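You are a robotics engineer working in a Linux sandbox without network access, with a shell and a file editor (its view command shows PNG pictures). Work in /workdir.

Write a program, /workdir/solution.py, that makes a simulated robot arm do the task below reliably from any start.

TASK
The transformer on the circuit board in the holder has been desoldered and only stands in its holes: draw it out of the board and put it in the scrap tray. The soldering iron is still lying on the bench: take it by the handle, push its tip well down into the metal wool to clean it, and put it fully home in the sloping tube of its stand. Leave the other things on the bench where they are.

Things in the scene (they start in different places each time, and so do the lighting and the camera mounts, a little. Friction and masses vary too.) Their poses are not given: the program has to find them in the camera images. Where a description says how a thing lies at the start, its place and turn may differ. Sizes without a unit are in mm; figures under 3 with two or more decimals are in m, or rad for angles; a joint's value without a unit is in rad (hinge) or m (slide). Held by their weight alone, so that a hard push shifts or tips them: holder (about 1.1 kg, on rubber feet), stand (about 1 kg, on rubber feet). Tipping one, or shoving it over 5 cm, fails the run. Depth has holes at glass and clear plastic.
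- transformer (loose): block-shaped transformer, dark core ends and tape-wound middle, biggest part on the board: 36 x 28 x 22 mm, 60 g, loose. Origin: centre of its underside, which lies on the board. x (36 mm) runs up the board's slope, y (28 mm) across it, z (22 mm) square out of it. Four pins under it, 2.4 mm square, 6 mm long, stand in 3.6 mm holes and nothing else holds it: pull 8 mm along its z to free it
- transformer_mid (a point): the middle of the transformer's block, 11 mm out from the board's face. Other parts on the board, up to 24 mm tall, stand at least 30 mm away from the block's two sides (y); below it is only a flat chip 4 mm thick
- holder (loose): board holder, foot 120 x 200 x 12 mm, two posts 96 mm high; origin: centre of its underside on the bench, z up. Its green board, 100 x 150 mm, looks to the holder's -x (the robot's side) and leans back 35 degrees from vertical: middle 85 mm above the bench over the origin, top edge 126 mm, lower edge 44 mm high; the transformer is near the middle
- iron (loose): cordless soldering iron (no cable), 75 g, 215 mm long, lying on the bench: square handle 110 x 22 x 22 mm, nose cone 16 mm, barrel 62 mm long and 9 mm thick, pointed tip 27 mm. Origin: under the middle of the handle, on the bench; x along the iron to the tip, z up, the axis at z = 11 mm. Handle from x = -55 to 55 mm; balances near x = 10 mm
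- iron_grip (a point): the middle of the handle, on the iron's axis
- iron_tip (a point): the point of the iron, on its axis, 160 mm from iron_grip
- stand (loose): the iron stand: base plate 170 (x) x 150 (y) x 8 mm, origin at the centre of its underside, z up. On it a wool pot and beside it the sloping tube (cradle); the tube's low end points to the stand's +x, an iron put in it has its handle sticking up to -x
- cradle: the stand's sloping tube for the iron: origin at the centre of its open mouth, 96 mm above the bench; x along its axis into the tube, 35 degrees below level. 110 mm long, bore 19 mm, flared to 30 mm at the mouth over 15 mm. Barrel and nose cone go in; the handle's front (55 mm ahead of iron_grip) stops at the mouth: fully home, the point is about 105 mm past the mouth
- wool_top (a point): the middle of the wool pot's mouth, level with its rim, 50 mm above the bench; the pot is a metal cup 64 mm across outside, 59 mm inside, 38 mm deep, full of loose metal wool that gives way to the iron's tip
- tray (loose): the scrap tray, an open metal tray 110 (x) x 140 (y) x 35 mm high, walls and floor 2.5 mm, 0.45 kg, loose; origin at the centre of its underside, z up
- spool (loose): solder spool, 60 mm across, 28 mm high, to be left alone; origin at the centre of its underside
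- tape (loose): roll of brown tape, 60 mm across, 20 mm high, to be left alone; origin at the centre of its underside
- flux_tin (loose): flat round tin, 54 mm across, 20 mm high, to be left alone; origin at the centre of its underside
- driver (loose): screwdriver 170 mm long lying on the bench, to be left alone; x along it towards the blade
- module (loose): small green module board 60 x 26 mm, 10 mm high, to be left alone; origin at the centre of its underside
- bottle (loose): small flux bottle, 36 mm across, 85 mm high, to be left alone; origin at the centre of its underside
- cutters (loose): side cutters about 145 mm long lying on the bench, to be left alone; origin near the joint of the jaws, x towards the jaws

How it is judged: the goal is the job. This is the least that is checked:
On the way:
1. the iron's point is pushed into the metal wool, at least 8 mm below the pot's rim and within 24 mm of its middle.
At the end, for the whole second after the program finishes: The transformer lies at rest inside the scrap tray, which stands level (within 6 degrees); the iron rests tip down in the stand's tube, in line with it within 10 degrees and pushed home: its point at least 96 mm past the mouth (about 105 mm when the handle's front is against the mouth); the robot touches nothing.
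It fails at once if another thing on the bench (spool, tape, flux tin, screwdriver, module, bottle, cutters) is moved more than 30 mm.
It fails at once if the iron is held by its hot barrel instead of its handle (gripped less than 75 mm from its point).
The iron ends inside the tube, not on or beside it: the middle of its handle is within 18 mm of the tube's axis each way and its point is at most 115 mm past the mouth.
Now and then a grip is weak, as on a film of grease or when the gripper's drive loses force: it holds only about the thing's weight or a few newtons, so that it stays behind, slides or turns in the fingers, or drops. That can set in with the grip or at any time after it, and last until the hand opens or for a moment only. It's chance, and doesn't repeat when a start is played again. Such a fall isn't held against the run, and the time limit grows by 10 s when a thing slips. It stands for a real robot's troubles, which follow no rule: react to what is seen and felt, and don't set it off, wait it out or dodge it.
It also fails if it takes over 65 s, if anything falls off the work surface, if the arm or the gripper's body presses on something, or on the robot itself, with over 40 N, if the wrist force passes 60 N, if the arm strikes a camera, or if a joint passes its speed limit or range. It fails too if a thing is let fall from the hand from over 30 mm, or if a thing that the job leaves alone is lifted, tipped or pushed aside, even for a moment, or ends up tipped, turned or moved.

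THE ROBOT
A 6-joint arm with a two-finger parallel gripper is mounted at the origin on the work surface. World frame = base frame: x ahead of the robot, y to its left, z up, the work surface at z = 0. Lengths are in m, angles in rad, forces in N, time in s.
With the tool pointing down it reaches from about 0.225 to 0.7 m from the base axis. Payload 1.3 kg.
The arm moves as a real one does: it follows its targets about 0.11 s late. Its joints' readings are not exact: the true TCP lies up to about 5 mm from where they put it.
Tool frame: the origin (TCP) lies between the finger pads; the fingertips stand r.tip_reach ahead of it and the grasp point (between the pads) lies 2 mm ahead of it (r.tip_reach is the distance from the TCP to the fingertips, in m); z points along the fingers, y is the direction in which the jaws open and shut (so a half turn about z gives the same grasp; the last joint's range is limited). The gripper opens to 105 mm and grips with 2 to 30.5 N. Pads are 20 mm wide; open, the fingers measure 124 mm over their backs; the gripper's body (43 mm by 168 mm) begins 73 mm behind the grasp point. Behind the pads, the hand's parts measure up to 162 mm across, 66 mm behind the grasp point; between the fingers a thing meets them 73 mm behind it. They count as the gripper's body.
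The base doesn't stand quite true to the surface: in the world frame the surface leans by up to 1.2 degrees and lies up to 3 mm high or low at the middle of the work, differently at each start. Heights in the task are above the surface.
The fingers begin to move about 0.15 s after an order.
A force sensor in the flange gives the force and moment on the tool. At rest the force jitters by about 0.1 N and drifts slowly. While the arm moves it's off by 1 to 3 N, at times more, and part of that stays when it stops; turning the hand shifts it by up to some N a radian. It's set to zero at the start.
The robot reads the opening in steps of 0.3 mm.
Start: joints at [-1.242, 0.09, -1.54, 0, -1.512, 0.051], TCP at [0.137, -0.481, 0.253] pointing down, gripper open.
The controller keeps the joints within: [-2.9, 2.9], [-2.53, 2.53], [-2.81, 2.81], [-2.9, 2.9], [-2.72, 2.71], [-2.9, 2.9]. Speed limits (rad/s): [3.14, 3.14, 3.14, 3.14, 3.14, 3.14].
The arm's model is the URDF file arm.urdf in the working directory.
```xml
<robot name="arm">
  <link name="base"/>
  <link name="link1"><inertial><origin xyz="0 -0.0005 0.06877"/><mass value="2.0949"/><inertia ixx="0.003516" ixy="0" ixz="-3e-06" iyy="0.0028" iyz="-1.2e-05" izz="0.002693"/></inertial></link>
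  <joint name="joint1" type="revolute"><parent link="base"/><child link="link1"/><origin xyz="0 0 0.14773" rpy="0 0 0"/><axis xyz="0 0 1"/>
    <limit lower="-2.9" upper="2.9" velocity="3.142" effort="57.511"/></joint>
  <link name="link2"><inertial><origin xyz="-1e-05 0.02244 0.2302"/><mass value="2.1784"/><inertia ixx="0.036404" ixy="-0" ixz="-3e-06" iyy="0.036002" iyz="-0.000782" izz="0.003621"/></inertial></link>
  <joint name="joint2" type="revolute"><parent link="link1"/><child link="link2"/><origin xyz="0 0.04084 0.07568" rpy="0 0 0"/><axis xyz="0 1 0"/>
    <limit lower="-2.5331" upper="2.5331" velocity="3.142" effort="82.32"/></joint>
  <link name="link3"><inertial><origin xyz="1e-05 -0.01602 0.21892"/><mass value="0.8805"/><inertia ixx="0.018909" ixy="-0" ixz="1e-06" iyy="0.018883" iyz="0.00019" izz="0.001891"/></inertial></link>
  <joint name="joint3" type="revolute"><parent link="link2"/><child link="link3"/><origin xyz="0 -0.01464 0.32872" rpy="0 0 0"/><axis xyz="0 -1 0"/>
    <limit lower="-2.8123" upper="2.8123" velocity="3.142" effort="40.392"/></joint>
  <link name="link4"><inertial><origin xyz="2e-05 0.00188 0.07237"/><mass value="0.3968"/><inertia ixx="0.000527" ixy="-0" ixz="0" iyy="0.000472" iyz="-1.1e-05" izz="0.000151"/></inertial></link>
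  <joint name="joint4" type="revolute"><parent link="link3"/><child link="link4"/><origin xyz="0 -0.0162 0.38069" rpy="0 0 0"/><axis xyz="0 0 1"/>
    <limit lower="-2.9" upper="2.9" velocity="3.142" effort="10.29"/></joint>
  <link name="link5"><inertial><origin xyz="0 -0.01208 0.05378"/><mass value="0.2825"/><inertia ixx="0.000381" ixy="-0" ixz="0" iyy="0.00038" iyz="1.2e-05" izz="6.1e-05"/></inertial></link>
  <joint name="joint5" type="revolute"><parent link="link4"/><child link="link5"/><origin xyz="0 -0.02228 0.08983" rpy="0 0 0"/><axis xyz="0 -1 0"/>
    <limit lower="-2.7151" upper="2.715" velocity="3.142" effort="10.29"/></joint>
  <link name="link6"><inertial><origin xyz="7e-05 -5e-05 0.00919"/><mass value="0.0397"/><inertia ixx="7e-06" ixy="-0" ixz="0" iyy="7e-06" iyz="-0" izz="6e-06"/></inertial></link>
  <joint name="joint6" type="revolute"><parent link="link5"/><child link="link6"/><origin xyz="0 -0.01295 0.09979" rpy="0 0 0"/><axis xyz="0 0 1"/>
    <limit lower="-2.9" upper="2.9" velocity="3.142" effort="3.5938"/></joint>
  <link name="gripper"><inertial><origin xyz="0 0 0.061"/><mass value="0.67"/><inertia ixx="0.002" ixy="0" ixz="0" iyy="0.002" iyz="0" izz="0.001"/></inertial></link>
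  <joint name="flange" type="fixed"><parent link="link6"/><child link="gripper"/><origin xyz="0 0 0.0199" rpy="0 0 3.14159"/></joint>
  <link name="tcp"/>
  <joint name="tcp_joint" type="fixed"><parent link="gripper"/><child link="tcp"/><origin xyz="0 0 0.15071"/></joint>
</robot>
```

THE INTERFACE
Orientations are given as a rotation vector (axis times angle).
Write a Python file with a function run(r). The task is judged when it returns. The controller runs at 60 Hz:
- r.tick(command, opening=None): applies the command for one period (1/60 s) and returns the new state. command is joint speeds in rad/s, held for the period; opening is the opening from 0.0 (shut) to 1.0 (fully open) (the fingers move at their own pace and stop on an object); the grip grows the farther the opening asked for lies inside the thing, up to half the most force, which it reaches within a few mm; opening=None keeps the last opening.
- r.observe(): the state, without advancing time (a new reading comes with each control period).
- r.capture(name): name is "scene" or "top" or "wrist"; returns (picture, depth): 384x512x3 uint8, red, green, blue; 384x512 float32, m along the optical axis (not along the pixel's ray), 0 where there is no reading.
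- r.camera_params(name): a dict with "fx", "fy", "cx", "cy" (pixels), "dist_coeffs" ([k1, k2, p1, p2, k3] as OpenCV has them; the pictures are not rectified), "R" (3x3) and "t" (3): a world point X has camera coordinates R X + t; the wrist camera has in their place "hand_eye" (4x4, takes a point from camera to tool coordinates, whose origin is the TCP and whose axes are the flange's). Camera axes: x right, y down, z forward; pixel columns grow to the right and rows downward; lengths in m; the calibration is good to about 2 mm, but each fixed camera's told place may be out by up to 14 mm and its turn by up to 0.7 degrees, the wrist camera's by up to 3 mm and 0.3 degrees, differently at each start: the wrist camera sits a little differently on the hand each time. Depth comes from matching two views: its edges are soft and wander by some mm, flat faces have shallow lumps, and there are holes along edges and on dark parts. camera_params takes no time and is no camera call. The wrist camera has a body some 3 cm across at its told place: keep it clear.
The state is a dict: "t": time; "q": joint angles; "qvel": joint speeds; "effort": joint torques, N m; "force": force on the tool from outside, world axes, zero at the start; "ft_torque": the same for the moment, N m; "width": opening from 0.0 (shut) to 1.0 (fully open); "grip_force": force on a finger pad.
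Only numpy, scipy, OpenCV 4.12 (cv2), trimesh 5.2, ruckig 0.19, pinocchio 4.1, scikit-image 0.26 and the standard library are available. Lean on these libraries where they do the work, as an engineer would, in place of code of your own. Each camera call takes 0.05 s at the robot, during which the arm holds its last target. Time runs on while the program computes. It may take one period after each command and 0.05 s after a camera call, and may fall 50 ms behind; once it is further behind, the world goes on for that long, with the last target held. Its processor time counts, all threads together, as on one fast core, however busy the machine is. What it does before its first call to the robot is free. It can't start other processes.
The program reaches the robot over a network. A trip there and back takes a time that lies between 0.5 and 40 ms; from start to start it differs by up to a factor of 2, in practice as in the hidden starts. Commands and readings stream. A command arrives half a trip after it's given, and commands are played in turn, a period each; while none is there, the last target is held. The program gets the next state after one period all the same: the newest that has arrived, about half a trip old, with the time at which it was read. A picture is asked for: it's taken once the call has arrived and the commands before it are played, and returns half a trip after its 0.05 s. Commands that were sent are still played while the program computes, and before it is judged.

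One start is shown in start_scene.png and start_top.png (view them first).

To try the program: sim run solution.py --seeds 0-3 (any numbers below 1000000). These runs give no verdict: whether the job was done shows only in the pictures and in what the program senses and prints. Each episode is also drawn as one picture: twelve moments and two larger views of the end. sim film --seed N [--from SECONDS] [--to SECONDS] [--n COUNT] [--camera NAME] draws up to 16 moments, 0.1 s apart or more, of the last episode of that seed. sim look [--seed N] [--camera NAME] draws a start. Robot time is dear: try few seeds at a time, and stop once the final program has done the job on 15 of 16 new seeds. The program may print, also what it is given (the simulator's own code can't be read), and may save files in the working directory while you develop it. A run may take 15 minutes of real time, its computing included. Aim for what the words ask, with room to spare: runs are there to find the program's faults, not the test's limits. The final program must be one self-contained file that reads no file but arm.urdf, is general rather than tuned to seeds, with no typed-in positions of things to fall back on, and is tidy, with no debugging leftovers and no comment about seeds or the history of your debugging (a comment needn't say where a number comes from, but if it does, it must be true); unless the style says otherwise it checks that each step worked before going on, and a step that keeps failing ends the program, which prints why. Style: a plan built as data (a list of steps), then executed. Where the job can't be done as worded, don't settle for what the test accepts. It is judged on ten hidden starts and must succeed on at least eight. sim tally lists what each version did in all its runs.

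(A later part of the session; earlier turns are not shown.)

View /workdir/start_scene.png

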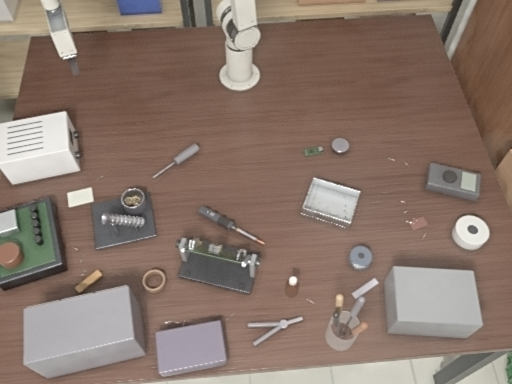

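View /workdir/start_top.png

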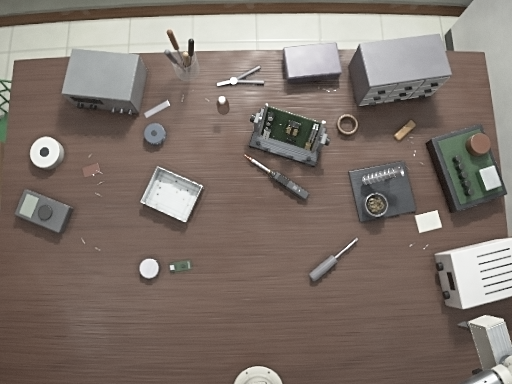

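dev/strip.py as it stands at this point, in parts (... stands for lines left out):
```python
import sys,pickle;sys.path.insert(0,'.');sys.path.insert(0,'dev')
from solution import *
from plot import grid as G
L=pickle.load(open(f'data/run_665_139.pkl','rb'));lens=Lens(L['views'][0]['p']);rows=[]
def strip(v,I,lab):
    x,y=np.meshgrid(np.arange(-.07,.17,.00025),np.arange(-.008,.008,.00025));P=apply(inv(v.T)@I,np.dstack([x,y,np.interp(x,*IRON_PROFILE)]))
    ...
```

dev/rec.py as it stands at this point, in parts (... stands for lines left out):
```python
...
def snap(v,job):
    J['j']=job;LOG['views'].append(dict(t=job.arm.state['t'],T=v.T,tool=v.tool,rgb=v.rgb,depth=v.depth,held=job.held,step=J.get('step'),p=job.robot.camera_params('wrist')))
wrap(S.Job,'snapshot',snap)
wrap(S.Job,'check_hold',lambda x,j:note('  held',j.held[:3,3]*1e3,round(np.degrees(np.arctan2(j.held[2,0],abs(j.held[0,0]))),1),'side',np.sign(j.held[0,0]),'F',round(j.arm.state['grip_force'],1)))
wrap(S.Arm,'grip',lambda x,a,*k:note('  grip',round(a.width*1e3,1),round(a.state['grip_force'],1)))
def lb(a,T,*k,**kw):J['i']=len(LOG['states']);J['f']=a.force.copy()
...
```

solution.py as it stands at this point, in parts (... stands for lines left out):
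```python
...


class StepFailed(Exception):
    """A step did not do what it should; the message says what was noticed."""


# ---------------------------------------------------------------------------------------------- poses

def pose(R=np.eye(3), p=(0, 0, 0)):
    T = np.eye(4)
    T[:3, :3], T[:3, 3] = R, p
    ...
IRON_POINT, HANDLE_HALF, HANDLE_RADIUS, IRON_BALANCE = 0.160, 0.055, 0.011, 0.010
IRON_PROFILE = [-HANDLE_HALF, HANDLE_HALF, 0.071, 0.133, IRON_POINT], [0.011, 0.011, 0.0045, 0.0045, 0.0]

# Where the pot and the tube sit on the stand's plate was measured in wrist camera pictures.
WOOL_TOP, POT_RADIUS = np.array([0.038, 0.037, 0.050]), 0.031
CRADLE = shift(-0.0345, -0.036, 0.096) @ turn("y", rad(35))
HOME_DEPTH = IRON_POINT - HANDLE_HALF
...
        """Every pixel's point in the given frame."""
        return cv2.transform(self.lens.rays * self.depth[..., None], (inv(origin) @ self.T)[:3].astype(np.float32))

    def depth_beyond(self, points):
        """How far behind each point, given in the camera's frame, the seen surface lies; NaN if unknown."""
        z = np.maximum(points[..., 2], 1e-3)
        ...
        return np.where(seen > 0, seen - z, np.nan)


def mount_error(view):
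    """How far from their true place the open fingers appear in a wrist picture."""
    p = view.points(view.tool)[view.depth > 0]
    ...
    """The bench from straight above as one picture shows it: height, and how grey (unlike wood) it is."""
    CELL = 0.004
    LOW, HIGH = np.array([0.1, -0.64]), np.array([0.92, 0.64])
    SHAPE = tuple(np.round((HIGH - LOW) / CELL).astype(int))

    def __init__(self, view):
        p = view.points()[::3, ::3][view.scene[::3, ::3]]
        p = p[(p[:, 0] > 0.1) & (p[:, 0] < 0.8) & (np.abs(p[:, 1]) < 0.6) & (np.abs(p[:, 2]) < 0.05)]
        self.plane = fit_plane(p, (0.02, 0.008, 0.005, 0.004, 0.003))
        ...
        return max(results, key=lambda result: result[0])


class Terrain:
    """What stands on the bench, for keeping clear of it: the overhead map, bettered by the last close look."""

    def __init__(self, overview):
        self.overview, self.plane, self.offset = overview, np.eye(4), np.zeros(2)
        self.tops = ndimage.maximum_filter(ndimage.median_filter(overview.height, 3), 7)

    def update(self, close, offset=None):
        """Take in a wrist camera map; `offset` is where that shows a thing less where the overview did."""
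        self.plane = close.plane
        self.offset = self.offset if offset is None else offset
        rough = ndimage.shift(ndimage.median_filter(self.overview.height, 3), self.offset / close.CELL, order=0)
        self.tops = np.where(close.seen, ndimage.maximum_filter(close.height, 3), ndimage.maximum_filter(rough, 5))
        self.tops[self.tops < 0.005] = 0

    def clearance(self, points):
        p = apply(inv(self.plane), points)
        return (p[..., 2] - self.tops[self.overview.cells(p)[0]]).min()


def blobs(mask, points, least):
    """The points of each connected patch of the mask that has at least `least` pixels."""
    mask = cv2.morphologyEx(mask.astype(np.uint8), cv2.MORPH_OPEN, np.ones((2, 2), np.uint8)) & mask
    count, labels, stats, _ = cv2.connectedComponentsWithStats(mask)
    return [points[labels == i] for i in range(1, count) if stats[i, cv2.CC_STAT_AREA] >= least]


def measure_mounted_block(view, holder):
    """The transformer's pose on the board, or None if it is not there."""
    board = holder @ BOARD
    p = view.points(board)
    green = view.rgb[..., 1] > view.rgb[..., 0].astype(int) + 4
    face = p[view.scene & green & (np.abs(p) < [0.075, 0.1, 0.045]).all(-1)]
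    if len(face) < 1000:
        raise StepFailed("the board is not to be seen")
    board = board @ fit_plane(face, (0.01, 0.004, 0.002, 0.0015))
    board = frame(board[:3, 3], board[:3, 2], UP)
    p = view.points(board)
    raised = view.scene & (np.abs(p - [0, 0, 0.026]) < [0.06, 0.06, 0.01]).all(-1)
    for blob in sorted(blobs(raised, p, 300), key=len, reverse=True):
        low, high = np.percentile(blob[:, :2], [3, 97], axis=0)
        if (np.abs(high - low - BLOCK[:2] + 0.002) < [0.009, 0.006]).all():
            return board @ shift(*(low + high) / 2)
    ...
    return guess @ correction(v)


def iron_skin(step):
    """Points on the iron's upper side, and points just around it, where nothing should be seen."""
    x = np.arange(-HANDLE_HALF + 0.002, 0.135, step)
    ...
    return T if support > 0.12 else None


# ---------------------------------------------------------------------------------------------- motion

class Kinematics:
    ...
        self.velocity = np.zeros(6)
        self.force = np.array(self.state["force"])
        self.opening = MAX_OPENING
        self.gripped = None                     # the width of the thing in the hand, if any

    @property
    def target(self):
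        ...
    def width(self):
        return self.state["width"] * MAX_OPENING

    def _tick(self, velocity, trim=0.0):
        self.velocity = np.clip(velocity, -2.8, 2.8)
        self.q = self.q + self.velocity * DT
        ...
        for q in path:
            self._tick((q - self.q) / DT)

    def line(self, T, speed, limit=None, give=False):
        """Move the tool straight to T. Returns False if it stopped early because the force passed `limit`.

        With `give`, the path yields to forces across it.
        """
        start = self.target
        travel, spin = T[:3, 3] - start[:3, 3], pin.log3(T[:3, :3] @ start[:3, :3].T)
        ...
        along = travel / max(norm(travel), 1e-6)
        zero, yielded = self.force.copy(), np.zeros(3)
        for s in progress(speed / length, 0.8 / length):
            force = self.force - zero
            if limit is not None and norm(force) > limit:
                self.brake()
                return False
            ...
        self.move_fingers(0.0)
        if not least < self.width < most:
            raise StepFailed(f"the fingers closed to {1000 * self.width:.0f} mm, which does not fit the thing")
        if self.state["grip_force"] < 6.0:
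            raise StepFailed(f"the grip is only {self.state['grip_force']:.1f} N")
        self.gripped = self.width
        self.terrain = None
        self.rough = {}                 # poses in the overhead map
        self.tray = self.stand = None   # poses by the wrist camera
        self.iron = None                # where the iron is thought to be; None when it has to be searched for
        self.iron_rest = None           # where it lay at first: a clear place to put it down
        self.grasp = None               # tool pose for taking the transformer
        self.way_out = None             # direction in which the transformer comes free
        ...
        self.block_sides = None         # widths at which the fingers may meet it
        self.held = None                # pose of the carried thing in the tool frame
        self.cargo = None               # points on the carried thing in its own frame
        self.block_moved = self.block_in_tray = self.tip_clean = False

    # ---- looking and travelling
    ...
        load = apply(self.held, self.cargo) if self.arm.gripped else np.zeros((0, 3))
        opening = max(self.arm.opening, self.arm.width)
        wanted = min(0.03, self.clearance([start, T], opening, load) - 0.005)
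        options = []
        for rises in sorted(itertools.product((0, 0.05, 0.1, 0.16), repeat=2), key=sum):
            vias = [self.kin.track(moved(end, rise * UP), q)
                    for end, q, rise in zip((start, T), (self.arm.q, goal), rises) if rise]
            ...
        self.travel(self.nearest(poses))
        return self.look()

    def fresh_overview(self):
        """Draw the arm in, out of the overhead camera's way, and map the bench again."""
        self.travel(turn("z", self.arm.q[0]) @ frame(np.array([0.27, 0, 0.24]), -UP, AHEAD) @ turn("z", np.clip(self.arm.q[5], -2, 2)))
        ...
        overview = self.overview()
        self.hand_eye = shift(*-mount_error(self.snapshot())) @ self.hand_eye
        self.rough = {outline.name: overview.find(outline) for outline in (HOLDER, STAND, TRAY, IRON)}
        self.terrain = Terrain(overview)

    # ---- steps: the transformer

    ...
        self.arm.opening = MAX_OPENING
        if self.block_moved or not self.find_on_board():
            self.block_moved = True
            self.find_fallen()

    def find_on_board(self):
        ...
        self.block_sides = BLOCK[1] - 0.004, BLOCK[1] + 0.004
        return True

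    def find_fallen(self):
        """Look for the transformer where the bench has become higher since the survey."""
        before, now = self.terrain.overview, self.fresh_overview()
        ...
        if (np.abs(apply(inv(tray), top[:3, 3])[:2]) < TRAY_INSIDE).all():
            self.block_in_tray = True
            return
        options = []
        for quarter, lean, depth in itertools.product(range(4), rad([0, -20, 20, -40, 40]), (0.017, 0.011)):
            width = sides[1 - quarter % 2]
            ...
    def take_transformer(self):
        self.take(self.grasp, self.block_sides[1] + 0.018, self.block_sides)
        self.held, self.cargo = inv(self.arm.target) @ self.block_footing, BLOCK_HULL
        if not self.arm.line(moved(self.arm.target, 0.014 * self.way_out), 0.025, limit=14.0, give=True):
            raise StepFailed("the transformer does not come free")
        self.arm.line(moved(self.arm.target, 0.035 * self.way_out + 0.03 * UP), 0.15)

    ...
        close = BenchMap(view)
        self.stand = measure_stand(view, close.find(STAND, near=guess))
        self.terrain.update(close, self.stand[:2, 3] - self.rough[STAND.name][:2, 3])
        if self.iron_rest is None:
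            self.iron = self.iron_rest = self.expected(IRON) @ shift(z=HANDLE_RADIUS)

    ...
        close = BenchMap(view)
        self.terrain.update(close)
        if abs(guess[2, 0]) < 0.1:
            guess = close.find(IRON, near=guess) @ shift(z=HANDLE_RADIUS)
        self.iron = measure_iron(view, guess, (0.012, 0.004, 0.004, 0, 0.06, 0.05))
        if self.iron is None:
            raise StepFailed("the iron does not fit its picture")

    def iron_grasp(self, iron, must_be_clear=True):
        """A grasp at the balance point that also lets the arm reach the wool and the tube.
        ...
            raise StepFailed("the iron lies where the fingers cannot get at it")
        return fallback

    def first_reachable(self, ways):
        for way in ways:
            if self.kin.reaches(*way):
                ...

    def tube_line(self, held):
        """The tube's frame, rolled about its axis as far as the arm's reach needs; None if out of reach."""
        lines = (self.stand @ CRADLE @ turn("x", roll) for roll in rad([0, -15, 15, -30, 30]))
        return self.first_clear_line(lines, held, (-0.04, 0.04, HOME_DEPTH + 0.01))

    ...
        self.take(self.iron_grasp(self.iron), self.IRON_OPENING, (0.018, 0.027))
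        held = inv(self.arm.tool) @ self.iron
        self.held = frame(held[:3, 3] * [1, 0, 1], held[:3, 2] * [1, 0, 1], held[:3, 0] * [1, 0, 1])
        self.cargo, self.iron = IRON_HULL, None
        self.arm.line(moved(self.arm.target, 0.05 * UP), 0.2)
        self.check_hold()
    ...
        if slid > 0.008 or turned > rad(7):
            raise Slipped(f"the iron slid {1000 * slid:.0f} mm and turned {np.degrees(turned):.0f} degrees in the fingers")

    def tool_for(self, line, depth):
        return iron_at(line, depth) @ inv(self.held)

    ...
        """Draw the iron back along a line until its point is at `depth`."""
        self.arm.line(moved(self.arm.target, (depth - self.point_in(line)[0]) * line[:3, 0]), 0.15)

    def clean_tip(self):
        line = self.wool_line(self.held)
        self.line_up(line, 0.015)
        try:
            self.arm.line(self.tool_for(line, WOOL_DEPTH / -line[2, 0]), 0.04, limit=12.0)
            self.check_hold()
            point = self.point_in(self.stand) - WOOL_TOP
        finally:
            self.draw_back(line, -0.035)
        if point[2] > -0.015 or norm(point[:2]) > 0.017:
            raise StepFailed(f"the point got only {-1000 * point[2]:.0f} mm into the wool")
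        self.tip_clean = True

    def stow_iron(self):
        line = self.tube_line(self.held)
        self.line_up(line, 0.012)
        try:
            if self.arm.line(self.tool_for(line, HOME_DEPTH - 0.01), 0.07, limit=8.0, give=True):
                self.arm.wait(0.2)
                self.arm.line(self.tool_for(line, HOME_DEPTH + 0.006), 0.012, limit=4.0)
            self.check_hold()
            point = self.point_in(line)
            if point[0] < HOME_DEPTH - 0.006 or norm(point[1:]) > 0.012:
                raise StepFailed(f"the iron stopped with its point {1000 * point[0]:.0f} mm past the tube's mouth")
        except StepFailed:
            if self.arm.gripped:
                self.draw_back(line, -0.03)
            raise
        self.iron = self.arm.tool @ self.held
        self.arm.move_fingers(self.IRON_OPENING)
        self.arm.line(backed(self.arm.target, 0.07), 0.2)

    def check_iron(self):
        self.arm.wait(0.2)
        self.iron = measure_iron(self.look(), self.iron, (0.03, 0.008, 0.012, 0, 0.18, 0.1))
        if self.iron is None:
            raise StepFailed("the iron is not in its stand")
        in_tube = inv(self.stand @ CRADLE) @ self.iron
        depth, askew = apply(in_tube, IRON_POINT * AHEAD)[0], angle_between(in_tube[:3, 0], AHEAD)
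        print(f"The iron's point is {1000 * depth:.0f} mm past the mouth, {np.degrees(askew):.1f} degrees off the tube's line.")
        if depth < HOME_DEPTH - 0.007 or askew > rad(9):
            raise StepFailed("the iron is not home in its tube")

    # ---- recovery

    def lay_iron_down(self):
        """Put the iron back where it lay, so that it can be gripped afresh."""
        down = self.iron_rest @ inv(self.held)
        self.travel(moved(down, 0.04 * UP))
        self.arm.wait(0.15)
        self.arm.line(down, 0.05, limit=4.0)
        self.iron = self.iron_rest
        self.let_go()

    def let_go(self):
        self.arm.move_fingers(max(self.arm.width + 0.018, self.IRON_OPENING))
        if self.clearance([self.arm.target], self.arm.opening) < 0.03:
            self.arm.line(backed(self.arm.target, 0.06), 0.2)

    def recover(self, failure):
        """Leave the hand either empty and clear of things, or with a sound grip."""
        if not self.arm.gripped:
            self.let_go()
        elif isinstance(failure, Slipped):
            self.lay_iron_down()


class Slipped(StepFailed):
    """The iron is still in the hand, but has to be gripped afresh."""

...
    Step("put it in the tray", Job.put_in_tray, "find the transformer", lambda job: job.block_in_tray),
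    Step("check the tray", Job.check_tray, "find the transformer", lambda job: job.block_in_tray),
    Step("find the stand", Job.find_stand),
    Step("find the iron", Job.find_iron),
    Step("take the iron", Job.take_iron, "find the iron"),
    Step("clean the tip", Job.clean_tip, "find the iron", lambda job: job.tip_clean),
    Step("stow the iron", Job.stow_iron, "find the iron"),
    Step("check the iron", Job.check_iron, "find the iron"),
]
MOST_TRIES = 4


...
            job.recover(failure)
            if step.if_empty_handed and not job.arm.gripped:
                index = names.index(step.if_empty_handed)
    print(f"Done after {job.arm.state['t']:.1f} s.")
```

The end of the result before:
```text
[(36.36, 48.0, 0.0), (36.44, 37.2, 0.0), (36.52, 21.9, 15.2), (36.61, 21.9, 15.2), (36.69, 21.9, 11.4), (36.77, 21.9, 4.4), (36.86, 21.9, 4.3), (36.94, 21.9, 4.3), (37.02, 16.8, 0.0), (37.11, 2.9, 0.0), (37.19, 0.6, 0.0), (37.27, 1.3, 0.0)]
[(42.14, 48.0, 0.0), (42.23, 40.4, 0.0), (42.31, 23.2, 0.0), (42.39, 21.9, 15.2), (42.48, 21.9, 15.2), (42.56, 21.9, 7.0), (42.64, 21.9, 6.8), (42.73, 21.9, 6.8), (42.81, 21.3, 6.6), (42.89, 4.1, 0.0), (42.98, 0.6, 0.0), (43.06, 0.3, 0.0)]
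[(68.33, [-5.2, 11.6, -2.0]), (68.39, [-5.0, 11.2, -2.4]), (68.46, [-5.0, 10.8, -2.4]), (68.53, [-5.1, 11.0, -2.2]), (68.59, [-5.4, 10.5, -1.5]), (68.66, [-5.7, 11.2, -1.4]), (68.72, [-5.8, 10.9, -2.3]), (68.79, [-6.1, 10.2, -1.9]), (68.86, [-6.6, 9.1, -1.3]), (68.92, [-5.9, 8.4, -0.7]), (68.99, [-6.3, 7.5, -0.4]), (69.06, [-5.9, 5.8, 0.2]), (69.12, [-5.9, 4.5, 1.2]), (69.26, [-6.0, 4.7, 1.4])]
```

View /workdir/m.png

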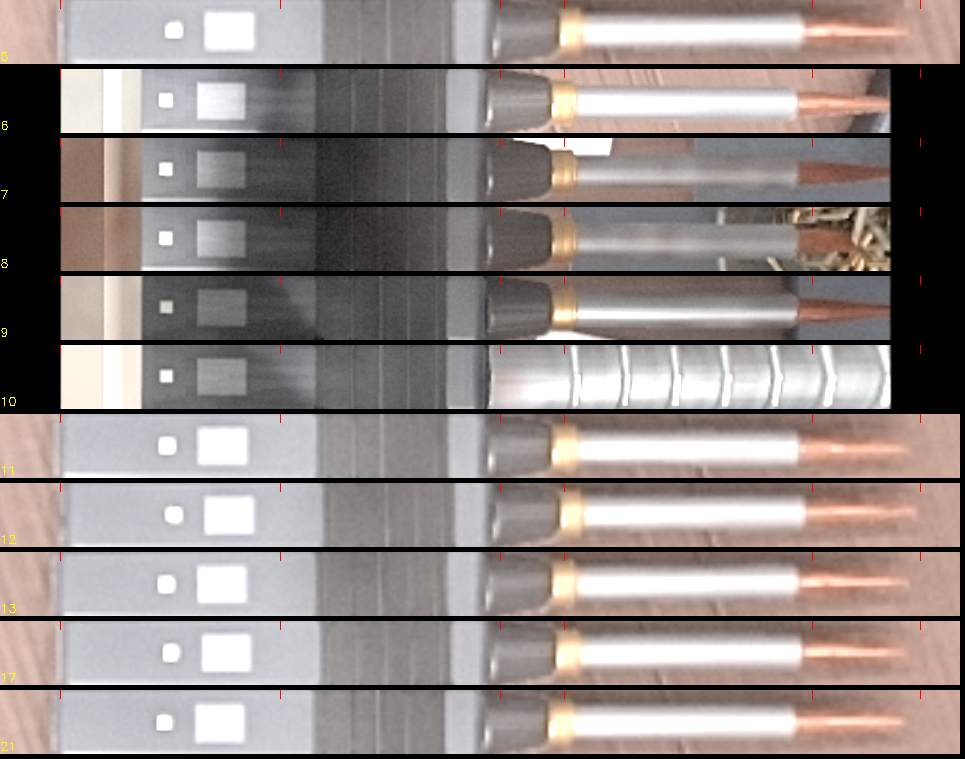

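```bash
cd /workdir; python3 - <<'E'
s=open('solution.py').read()
def rep(a,b,n=1):
    global s
    assert s.count(a)==n,(a,s.count(a));s=s.replace(a,b)
def between(a,b,new):
    global s
    i=s.index(a);j=s.index(b,i);s=s[:i]+new+s[j:]
rep('''    """A step did not do what it should; the message says what was noticed."""
''','''    """A step did not do what it should; the message says what was noticed."""


class BadGrip(StepFailed):
    """The thing is still between the fingers, but has to be gripped afresh."""
''')
between('class Slipped(','# ---------------------------------------------------------------------------------------------'+'-- plan','')
s=s.replace('Slipped','BadGrip')
rep('''
# Where the pot and''','''
# Colour changes along the iron's top, measured in wrist camera pictures: place, and how the logarithms of
# red, green and blue change there towards the point.
BRIGHTER, WARMER = np.ones(3) / 3, np.array([1.0, 0.0, -1.0])
IRON_MARKS = [(-0.0273, BRIGHTER), (-0.0233, -BRIGHTER),       # lamp
              (-0.0177, BRIGHTER), (-0.0055, -BRIGHTER),       # display
              (0.012, -BRIGHTER), (0.045, BRIGHTER),           # rubber sleeve
              (0.071, BRIGHTER), (0.071, WARMER), (0.0775, -WARMER),   # brass ring
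              (0.133, WARMER)]                                 # copper tip

# Where the pot and''')
between('    def depth_beyond','def mount_error','''    def sample(self, image, points, interpolation):
        """The image's values at points given in the camera's frame; zero outside the picture."""
        z = np.maximum(points[..., 2], 1e-3)
        x, y = points[..., 0] / z, points[..., 1] / z
        radial = 1 + self.lens.distortion[0] * np.minimum(x * x + y * y, 2)
        (fx, _, cx), (_, fy, cy) = self.lens.K[:2].tolist()
        u, v = (np.float32(a).reshape(len(z), -1) for a in (fx * x * radial + cx, fy * y * radial + cy))
        return cv2.remap(image, u, v, interpolation).reshape(z.shape + image.shape[2:])

    def depth_beyond(self, points):
        """How far behind each point, given in the camera's frame, the seen surface lies; NaN if unknown."""
        seen = self.sample(self.depth, points, cv2.INTER_NEAREST)
        return np.where(seen > 0, seen - points[..., 2], np.nan)


''')
between('class Terrain:','def blobs(','''class Terrain:
    """What stands on the bench, for keeping clear of it: the overhead map, bettered by the last close look."""

    def __init__(self, overview):
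        self.overview, self.plane, self.offset = overview, np.eye(4), np.zeros(2)
        self.rough = ndimage.median_filter(overview.height, 3)
        self.tops = ndimage.maximum_filter(self.rough, 7)

    def update(self, close, offset=None):
        """Take in a wrist camera map; `offset` is where that shows a thing less where the overview did."""
        self.plane = close.plane
        self.offset = self.offset if offset is None else offset
        self.tops = np.where(close.seen, ndimage.maximum_filter(close.height, 3), self.rough_tops())
        self.tops[self.tops < 0.005] = 0

    def rough_tops(self):
        return ndimage.maximum_filter(ndimage.shift(self.rough, self.offset / BenchMap.CELL, order=0), 5)

    def forget(self, T, outline):
        """Take a thing that is going to be moved out of the overhead map."""
        p = apply(inv(T), np.pad(BenchMap.PLACES, ((0, 0), (0, 0), (0, 1))))
        self.rough[box(p[..., 0], p[..., 1], *outline.window)] = 0

    def risen_places(self, now):
        """Up to three places where a later overhead map is clearly higher than the first, the clearest first."""
        risen = np.clip(ndimage.median_filter(now.height, 3) - ndimage.maximum_filter(self.rough, 3), -0.002, 0.025)
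        risen[ndimage.maximum_filter(now.height, 5) > 0.15] = 0
        risen = ndimage.gaussian_filter(risen * now.seen, 2.5)
        places = []
        while len(places) < 3 and risen.max() > 0.002:
            place = BenchMap.PLACES[np.unravel_index(risen.argmax(), risen.shape)]
            risen[norm(BenchMap.PLACES - place, axis=-1) < 0.07] = 0
            places.append(np.append(place + self.offset, 0.02))
        return places

    def clearance(self, points):
        p = apply(inv(self.plane), points)
        return (p[..., 2] - self.tops[self.overview.cells(p)[0]]).min()


''')
rep('''CELL).astype(int))

    def __init__(self, view):''','''CELL).astype(int))
    PLACES = LOW + CELL * np.indices(SHAPE).transpose(1, 2, 0)

    def __init__(self, view):''')
between('def iron_skin','# ---------------------------------------------------------------------------------------------- motion','''def iron_skin(step, length):
    """Points on the iron's upper side up to x = `length`, and points just around it, where nothing should be."""
    x = np.arange(-HANDLE_HALF + 0.002, length, step)
    radius = np.interp(x, *IRON_PROFILE)
    on = [np.column_stack([x, 0 * x, radius])]
    on += [np.column_stack([x, 0 * x + y, radius])[x < HANDLE_HALF] for y in (-0.007, 0.007)]
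    beside = [np.column_stack([x, side * (radius + 0.005), radius])[::2] for side in (-1, 1)]
    behind = grid([-HANDLE_HALF - 0.003, -HANDLE_HALF - 0.006], span(0.005, 2), [HANDLE_RADIUS])
    return np.vstack(on), np.vstack(beside + [behind])


def best_iron_pose(view, guess, changes, tolerance, step, length):
    """Of the changes to a pose (x, y, z, pitch, yaw), the one that best explains the depth picture.

    Also returns the length of skin that was seen where it should be, less that which was seen through.
    """
    on, around = iron_skin(step, length)
    R = Rotation.from_euler("yz", changes[:, 3:]).as_matrix()
    offsets = np.einsum("nij,nj->ni", R, changes[:, :3] - IRON_BALANCE * AHEAD) + IRON_BALANCE * AHEAD
    camera = inv(view.T) @ guess
    points = np.float32(np.vstack([on, around])) @ np.float32(camera[:3, :3] @ R).transpose(0, 2, 1)
    beyond = view.depth_beyond(points + np.float32(apply(camera, offsets))[:, None]) / tolerance
    hits = np.nan_to_num(np.exp(-beyond ** 2))
    support = hits[:, :len(on)].sum(1) - (beyond[:, :len(on)] > 2.5).sum(1)
    best = np.argmax(support - hits[:, len(on):].sum(1))
    return guess @ pose(R[best], offsets[best]), support[best] * step


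def slide_to_marks(view, T, reach):
    """The iron's pose slid along its axis to where its marks are seen, and about how many of them are."""
    places, colours = map(np.array, zip(*IRON_MARKS))
    slides = np.arange(-reach, reach, 0.0004)
    points = grid(slides, places, [-0.0012, 0.0012], span(0.001, 3))
    points = np.column_stack([points[:, :3].sum(1), points[:, 3], np.interp(points[:, 1], *IRON_PROFILE)])
    points = apply(inv(view.T) @ T, points).reshape(len(slides), len(places), 2, 3, 3)
    seen = np.log(view.sample(view.rgb, points, cv2.INTER_LINEAR).mean(3) + 8)
    change = ((seen[:, :, 1] - seen[:, :, 0]) * colours).sum(-1)
    in_sight = (np.abs(view.depth_beyond(points)) < 0.004).any(3).all(2)
    score = ndimage.gaussian_filter1d((np.tanh(change / 0.2) * in_sight).sum(1), 1.5)
    return T @ shift(x=slides[score.argmax()]), score.max()


def fit_iron(view, guess, freedom, length):
    """The iron's best pose within `freedom` (x, y, z, pitch, yaw) of a guess, and how well it is borne out.

    Depth gives the iron's line well but its place along that line poorly, so colour is used for that.
    """
    spacing = np.array([0.006, 0.004, 0.004, 0.06, 0.05])
    changes = grid(*[span(f, 2 * int(np.ceil(f / s)) + 1) for f, s in zip(freedom, spacing)])
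    T, support = best_iron_pose(view, guess, changes, 0.004, 0.008, length)
    steps = grid(*[span(s, 3) if f else [0] for f, s in zip(freedom, spacing)])
    for scale, tolerance in ((0.5, 0.003), (0.5, 0.002), (0.25, 0.002)):
        T, support = best_iron_pose(view, T, scale * steps, tolerance, 0.002, length)
    slid, marks = slide_to_marks(view, T, max(freedom[0], 0.02))
    if marks > 1.0:
        T, steps = slid, steps[steps[:, 0] == 0]
    for scale in (0.25, 0.12, 0.06):
        T, support = best_iron_pose(view, T, scale * steps, 0.002, 0.002, length)
    return T, support + 0.01 * marks


def measure_iron(view, guess, freedom, length=0.135):
    T, support = fit_iron(view, guess, freedom, length)
    return T if support > 0.13 else None


def measure_fallen_iron(view, close, background, near):
    """The iron, at whatever slope it lies, among the points that stand above the `background` heights."""
    p = view.points(close.plane)[::2, ::2][view.scene[::2, ::2]]
    p = p[(norm(p[:, :2] - near[:2], axis=1) < 0.1) & (p[:, 2] > background[close.cells(p)[0]] + 0.008)]
    p = apply(close.plane, p[p[:, 2] > close.height[close.cells(p)[0]] - 0.004])
    if len(p) < 100:
        return None
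    a, b = np.random.default_rng(0).choice(p, (2, 150))
    directions = (b - a) / (norm(b - a, axis=1, keepdims=True) + 1e-9)
    close_by = norm(np.cross(p - a[:, None], directions[:, None]) * [1, 1, 1], axis=-1) < 0.012
    p = p[close_by[(close_by.sum(1) * (norm(b - a, axis=1) > 0.03)).argmax()]]
    axis = np.linalg.svd(p - p.mean(0), full_matrices=False)[2][0]
    guesses = [frame(p.mean(0), UP - axis * axis[2], way * axis) @ shift(x=-0.01, z=-0.009) for way in (1, -1)]
    T, support = max((fit_iron(view, guess, (0.048, 0.004, 0.004, 0.18, 0.1), 0.135) for guess in guesses),
                     key=lambda fit: fit[1])
    return T if support > 0.18 else None


'''.replace(" * [1, 1, 1]",""))
rep('''        self.gripped = None                     # the width of the thing in the hand, if any
''','''        self.gripped = None                     # the width of the thing in the hand, if any
''')
rep('''    def _tick(self''','''    @property
    def grip_is_weak(self):
        return self.state["grip_force"] < 10.0

    def _tick(self''')
rep('''limit=None, give=False):''','''limit=None, give=False, firm_for=0.0):''')
rep('''        With `give`, the path yields to forces across it.
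''','''        With `give`, the path yields to forces across it. If the grip weakens within the first `firm_for`
        of the way, the tool goes back to where it started and the grip is reported as bad.
''')
rep('''            force = self.force - zero
''','''            if s * length < firm_for and self.grip_is_weak:
                self.brake()
                self.line(start, speed)
                raise BadGrip("the grip has gone weak")
            force = self.force - zero
''')
rep('''self.state["grip_force"] < 6.0''','self.grip_is_weak')
rep('''        self.iron = None                # where the iron is thought to be; None when it has to be searched for
''','''        self.background = None          # heights of the bench without the iron
        self.iron = None                # where the iron is thought to be; None when it has to be searched for
''')
rep("self.tip_clean = False","self.tip_clean = self.iron_home = False")
rep('''        self.terrain = Terrain(overview)
''','''        self.terrain = Terrain(overview)
''')
between('    def fresh_overview','    def take(','''    def views_of_changes(self):
        """Draw the arm out of the overhead camera's way, then look closely at each place that has risen."""
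        roll = np.clip(self.arm.q[5], -2.5, 2.5)
        self.travel(turn("z", self.arm.q[0]) @ frame(np.array([0.27, 0, 0.24]), -UP, AHEAD) @ turn("z", roll))
        self.arm.come_to_rest()
        for place in self.terrain.risen_places(self.overview()):
            if self.block_in_tray and norm(place[:2] - self.tray[:2, 3]) < 0.04:
                continue
            view = self.look_from_above(place, 0.3, rad(np.arange(0, 360, 45)))
            close = BenchMap(view)
            self.terrain.update(close)
            yield place, view, close

''')
between('    def find_fallen','        options = []\n        for quarter','''    def find_fallen_block(self):
        for place, view, close in self.views_of_changes():
            block = measure_loose_block(view, close.plane, place, 0.04)
            if block is not None:
                return self.plan_loose_grasp(*block)
        raise StepFailed("the transformer is nowhere to be seen")

    def plan_loose_grasp(self, top, sides):
        tray = self.expected(TRAY) if self.tray is None else self.tray
        if (np.abs(apply(inv(tray), top[:3, 3])[:2]) < TRAY_INSIDE - 0.005).all():
            self.tray, self.block_in_tray = tray, True
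            return
''')
rep("self.find_fallen()","self.find_fallen_block()")
rep('''0.025, limit=14.0, give=True):
            raise StepFailed(''','''0.025, limit=14.0, give=True, firm_for=0.005):
            raise BadGrip(''')
between('        if self.iron_rest is None:','    def first_reachable','''        self.iron = self.expected(IRON) @ shift(z=HANDLE_RADIUS)
        self.terrain.forget(self.rough[IRON.name], IRON)
        on_stand = norm(close.PLACES - self.stand[:2, 3], axis=-1) < 0.11
        self.background = np.where(on_stand & close.seen, self.terrain.tops, self.terrain.rough_tops())

    def find_iron(self):
        guess, self.iron = self.iron, None
        self.arm.opening = MAX_OPENING
        if guess is not None:
            self.iron = self.find_iron_near(guess)
        if self.iron is None:
            views = self.views_of_changes()
            fits = (measure_fallen_iron(view, close, self.background, place) for place, view, close in views)
            self.iron = next((T for T in fits if T is not None), None)
        if self.iron is None:
            raise StepFailed("the iron is nowhere to be seen")
        if self.iron_rest is None:
            self.iron_rest = self.iron
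        self.iron_home = self.tip_clean and self.is_home(self.iron)

    def find_iron_near(self, guess):
        self.travel(backed(self.iron_grasp(guess, must_be_clear=False), 0.12))
        view = self.look()
        close = BenchMap(view)
        self.terrain.update(close)
        if self.depth_in_tube(guess) > 0:
            return self.measure_stowed_iron(view)
        return measure_iron(view, guess, (0.024, 0.024, 0.004, 0, 0.25)) or_fallen

    def measure_stowed_iron(self, view):
        return measure_iron(view, iron_at(self.stand @ CRADLE, HOME_DEPTH - 0.02), (0.04, 0.008, 0.012, 0.18, 0.1), HANDLE_HALF)

    def depth_in_tube(self, iron):
        """How far the iron's point is past the tube's mouth; zero if it is not in the tube."""
        point = apply(inv(self.stand @ CRADLE) @ iron, IRON_POINT * AHEAD)
        return point[0] if point[0] > 0 and norm(point[1:]) < 0.016 else 0.0

    def is_home(self, iron):
        askew = angle_between(iron[:3, 0], (self.stand @ CRADLE)[:3, 0])
        return self.depth_in_tube(iron) > HOME_DEPTH - 0.006 and askew < rad(8)

    def iron_grasp(self, iron, must_be_clear=True):
        """A grasp, if possible at the balance point, that also lets the arm reach the wool and the tube.

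        Leaning the fingers towards the point means less tilt of the hand later, and with the camera at
        the point's end the barrel stays in view.
        """
        fallback = None
        holds = (IRON_BALANCE, TIP_GAP), (IRON_BALANCE, 0.009), (-0.01, 0.005), (0.025, 0.005), (-0.03, 0.005)
        for (x, gap), side, lean in itertools.product(holds, (1, -1), rad([20, 10, 0, -10, 30])):
            T = grasp_pose(iron, x * AHEAD, HANDLE_RADIUS - gap, lean, side)
            clear = self.clearance([backed(T, d) for d in (0, 0.02, 0.055)], self.IRON_OPENING) > 0.001
            if not clear and (must_be_clear or fallback is not None):
                continue
            held = inv(T) @ iron
            if (self.kin.reaches(T, backed(T, 0.12)) and self.tube_line(held) is not None
                    and (self.tip_clean or self.wool_line(held) is not None)):
                if clear:
                    return T
                if self.clearance([backed(T, 0.12)], MAX_OPENING) > 0.02:
                    fallback = T
        if fallback is None:
            raise StepFailed("the iron lies where the fingers cannot get at it")
        return fallback

'''.replace("        return measure_iron(view, guess, (0.024, 0.024, 0.004, 0, 0.25)) or_fallen","""        try:
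            guess = close.find(IRON, near=guess) @ shift(z=HANDLE_RADIUS)
        except StepFailed:
            return measure_fallen_iron(view, close, self.background, guess[:3, 3])
        return measure_iron(view, guess, (0.012, 0.004, 0.004, 0.06, 0.05))"""))
between('        self.cargo, self.iron = IRON_HULL, None','    def tool_for','''        self.cargo = IRON_HULL
        if not self.depth_in_tube(self.iron):
            self.arm.line(moved(self.arm.target, 0.05 * UP), 0.2, firm_for=0.05)
            self.iron = None
            self.check_hold()

    def measure_hold(self, length=0.135):
        """Measure the iron's pose in the hand anew."""
        view = self.look()
        iron = measure_iron(view, view.tool @ self.held, (0.048, 0, 0.012, 1.2, 0), length)
        if iron is None:
            raise BadGrip("the iron is not to be seen in the hand")
        self.held = inv(view.tool) @ iron

    def check_hold(self):
        before = self.held
        self.measure_hold()
        slid, turned = norm(self.held[:3, 3] - before[:3, 3]), angle_between(self.held[:3, 0], before[:3, 0])
        if slid > 0.008 or turned > rad(7):
            raise BadGrip(f"the iron slid {1000 * slid:.0f} mm and turned {np.degrees(turned):.0f} degrees in the fingers")

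''')
between('    def clean_tip','    # ---- recovery','''    def clean_tip(self):
        line = self.wool_line(self.held)
        self.line_up(line, 0.015)
        self.arm.line(self.tool_for(line, WOOL_DEPTH / -line[2, 0]), 0.05, limit=8.0)
        try:
            self.measure_hold()
            point = self.point_in(self.stand) - WOOL_TOP
            self.tip_clean = point[2] < -0.016 and norm(point[:2]) < 0.017
        finally:
            self.draw_back(line, -0.035)
        if not self.tip_clean:
            raise BadGrip(f"the point got {-1000 * point[2]:.0f} mm into the wool, {1000 * norm(point[:2]):.0f} mm off its middle")

    def stow_iron(self):
        if self.iron is None:
            line = self.tube_line(self.held)
            self.line_up(line, 0.012)
        else:
            line = frame((self.stand @ CRADLE)[:3, 3], (self.stand @ CRADLE)[:3, 2], (self.stand @ CRADLE)[:3, 0])
        self.iron = iron_at(line, HOME_DEPTH)
        if self.arm.line(self.tool_for(line, HOME_DEPTH - 0.007), 0.08, limit=7.0, give=True):
            self.arm.wait(0.15)
            self.arm.line(self.tool_for(line, HOME_DEPTH + 0.006), 0.012, limit=3.5)
        self.measure_hold(HANDLE_HALF)
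        if self.depth_in_tube(self.arm.tool @ self.held) < 0.07:
            self.iron = None
            self.draw_back(line, -0.03)
            raise BadGrip("the iron did not go down the tube")
        self.arm.move_fingers(self.IRON_OPENING)
        self.arm.line(backed(self.arm.target, 0.07), 0.2)

    def check_iron(self):
        self.iron = self.measure_stowed_iron(self.look())
        if self.iron is None:
            raise StepFailed("the iron is not in its stand")
        print(f"The iron's point is {1000 * self.depth_in_tube(self.iron):.0f} mm past the tube's mouth.")
        if not self.is_home(self.iron):
            raise StepFailed("the iron is not home in its tube")

'''.replace("frame((self.stand @ CRADLE)[:3, 3], (self.stand @ CRADLE)[:3, 2], (self.stand @ CRADLE)[:3, 0])","self.stand @ CRADLE"))
between('    def lay_iron_down','# ---------------------------------------------------------------------------------------------'+'-- plan','''    def lay_iron_down(self):
        """Put the iron back where it lay at first."""
        down = self.iron_rest @ inv(self.held)
        self.travel(moved(down, 0.022 * UP))
        self.iron = self.iron_rest
        self.arm.wait(0.15)
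        self.arm.line(down, 0.05, limit=5.0)
        self.arm.come_to_rest()

    def recover(self, failure):
        """Unless the hand still has a sound grip, leave it empty and clear of things."""
        if self.arm.gripped and not isinstance(failure, BadGrip):
            return
        if self.arm.gripped and self.cargo is IRON_HULL and self.iron is None:
            self.lay_iron_down()
        self.arm.move_fingers(max(self.arm.width + 0.018, 0.04))
        if self.clearance([self.arm.target], self.arm.opening) < 0.03:
            self.arm.line(backed(self.arm.target, 0.05), 0.2)


''')
rep('''Job.take_iron, "find the iron")''','''Job.take_iron, "find the iron", lambda job: job.iron_home)''')
rep('''Job.stow_iron, "find the iron")''','''Job.stow_iron, "find the iron", lambda job: job.iron_home)''')
rep('''Job.check_iron, "find the iron")''','''Job.check_iron, "find the iron", lambda job: job.iron_home)''')
between('    index = 0\n','    print(f"Done','''    index, trouble = 0, None
    while index < len(PLAN):
        try:
            if trouble is not None:
                job.recover(trouble)
                trouble = None
                if PLAN[index].if_empty_handed and not job.arm.gripped:
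                    index = names.index(PLAN[index].if_empty_handed)
            if not PLAN[index].needless(job):
                PLAN[index].action(job)
            index += 1
        except StepFailed as failure:
            trouble, name = failure, names[index]
            failures[name] += 1
            print(f"{job.arm.state['t']:.1f} s, {name}: {failure}")
            if failures[name] == MOST_TRIES:
                print(f"Giving up: '{name}' failed {MOST_TRIES} times.")
                return
''')
rep("MOST_TRIES = 4","MOST_TRIES = 5")
open('solution.py','w').write(s)
E
sed -i "s/'check_hold',lambda x,j:/'measure_hold',lambda x,j,*a:/" dev/rec.py
cat > dev/t3.py <<'E'
import sys,pickle,time;sys.path.insert(0,'.');sys.path.insert(0,'dev')
from solution import *
np.set_printoptions(precision=1,suppress=True)
L=pickle.load(open(f'data/run_665_139.pkl','rb'));lens=Lens(L['views'][0]['p']);S=L['job']['stand']
for i,d in enumerate(L['views']):
    v=View(lens,d['T'],d['rgb'],d['depth'],d['tool']);t=time.time()
    if d['step']=='find the iron':
        c=BenchMap(v);I,s=fit_iron(v,c.find(IRON)@shift(z=.011),(0.012, 0.004, 0.004, 0.06, 0.05),.135);t=time.time()
        F=measure_fallen_iron(v,c,c.height*0,I[:3,3]+[.01,0,0]);print(i,I[:3,3]*1e3,round(s,3),round(slide_to_marks(v,I,.02)[1],1),F[:3,3]*1e3,np.degrees(angle_between(F[:3,0],I[:3,0])).round(1),round(time.time()-t,2))
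    elif i>=6:
      for ln in (.135,.055):
        I,s=fit_iron(v,d['tool']@frame(np.array([-.01,0,.007]),np.array([.34,0,-.94]),AHEAD),(0.048, 0, 0.012, 1.2, 0),ln);H=inv(d['tool'])@I
        print(i,d['step'],ln,H[:3,3]*1e3,np.degrees(np.arcsin(H[2,0])).round(1),round(s,3),round(slide_to_marks(v,I,.02)[1],1),apply(inv(S@CRADLE)@I,[.16,0,0])*1e3,round(time.time()-t,2))
E
python3 dev/t3.py
```

```text
5 [472.5 -46.5  11.8] 0.419 8.1 [472.5 -46.6  11.9] 0.1 0.08
6 take the iron 0.135 [-10.8   0.    6.5] 19.9 0.372 8.7 [ 322.1 -148.7  182.8] 0.02
6 take the iron 0.055 [-11.    0.    6.3] 20.1 0.305 8.7 [ 322.3 -148.4  182.3] 0.04
7 clean the tip 0.135 [-10.7   0.    6.5] 20.1 0.373 8.7 [51.8 71.9 15.5] 0.02
7 clean the tip 0.055 [-10.7   0.    6.5] 20.1 0.31 8.7 [51.8 71.9 15.5] 0.04
8 clean the tip 0.135 [-10.8   0.    6.4] 20.1 0.377 8.9 [103.4  72.9  -9.5] 0.02
8 clean the tip 0.055 [-10.7   0.    6.5] 19.9 0.309 8.8 [103.7  72.9  -9.1] 0.04
9 stow the iron 0.135 [-10.8  -0.    6.4] 20.1 0.381 8.8 [-36.4  -0.8   2.9] 0.02
9 stow the iron 0.055 [-10.7   0.    6.4] 20.3 0.316 8.8 [-36.4  -0.8   2.4] 0.04
10 stow the iron 0.135 [-10.8   0.    6.4] 16.7 0.261 5.5 [105.3  -0.3  10.2] 0.02
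10 stow the iron 0.055 [-10.9   0.    6.3] 20.3 0.279 5.4 [105.4  -0.3   0.1] 0.04
11 [449.2 -47.9  11.9] 0.421 8.3 [449.1 -48.2  11.8] 0.1 0.06
12 [447.5 -46.2  11.8] 0.435 8.1 [447.6 -46.   11.8] 0.0 0.06
13 [444.2 -46.9  11.9] 0.422 8.1 [444.3 -46.5  11.9] 0.6 0.06
14 take the iron 0.135 [-10.8   0.    6.2] 19.9 0.378 8.7 [ 324.6 -119.4  183.7] 0.02
14 take the iron 0.055 [-10.8  -0.    6.2] 19.7 0.312 8.7 [ 324.3 -119.4  184.1] 0.04
15 stow the iron 0.135 [-10.7   0.    6.5] 19.9 0.377 8.7 [-27.8  -1.2   2. ] 0.02
15 stow the iron 0.055 [-10.4  -0.    6.6] 19.5 0.308 8.6 [-27.5  -1.2   3.2] 0.04
16 stow the iron 0.135 [-10.6   0.    6.6] 16.9 0.264 5.4 [105.7  -0.4   8.9] 0.02
16 stow the iron 0.055 [-10.4   0.    6.4] 19.9 0.282 5.4 [106.   -0.4   0.7] 0.04
17 [459.5 -44.4  11.4] 0.417 8.1 [459.5 -44.1  11.6] 0.3 0.06
18 take the iron 0.135 [-11.5   0.    5.8] 20.1 0.379 8.7 [ 324.6 -135.8  183.5] 0.02
18 take the iron 0.055 [-11.5   0.    5.8] 20.1 0.31 8.7 [ 324.6 -135.8  183.5] 0.04
19 stow the iron 0.135 [-11.5   0.    5.9] 20.1 0.369 8.7 [-27.3  -1.2   2. ] 0.02
19 stow the iron 0.055 [-11.3   0.    5.9] 20.3 0.303 8.7 [-27.1  -1.2   1.4] 0.04
20 stow the iron 0.135 [-11.4  -0.    5.6] 16.7 0.261 5.4 [106.2  -0.6  10.3] 0.02
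20 stow the iron 0.055 [-11.6  -0.    5.8] 19.7 0.277 5.4 [106.3  -0.6   1.7] 0.04
21 [452.6 -46.9  11.8] 0.42 8.1 [452.8 -47.   11.7] 0.4 0.06
22 take the iron 0.135 [-11.5  -0.    5.9] 19.9 0.376 8.7 [ 323.7 -128.4  183.7] 0.02
22 take the iron 0.055 [-11.2  -0.    5.9] 20.3 0.308 8.7 [ 324.4 -128.7  182.9] 0.04
23 stow the iron 0.135 [-11.5   0.    5.9] 20.1 0.38 8.6 [-27.8  -1.2   1.9] 0.02
23 stow the iron 0.055 [-11.5   0.    5.9] 20.1 0.313 8.6 [-27.8  -1.2   1.9] 0.04
24 stow the iron 0.135 [-11.4   0.    6.2] 16.7 0.266 5.5 [105.9  -0.5   9.4] 0.02
24 stow the iron 0.055 [-11.7   0.    6.1] 19.5 0.277 5.3 [105.9  -0.5   1.6] 0.04
```

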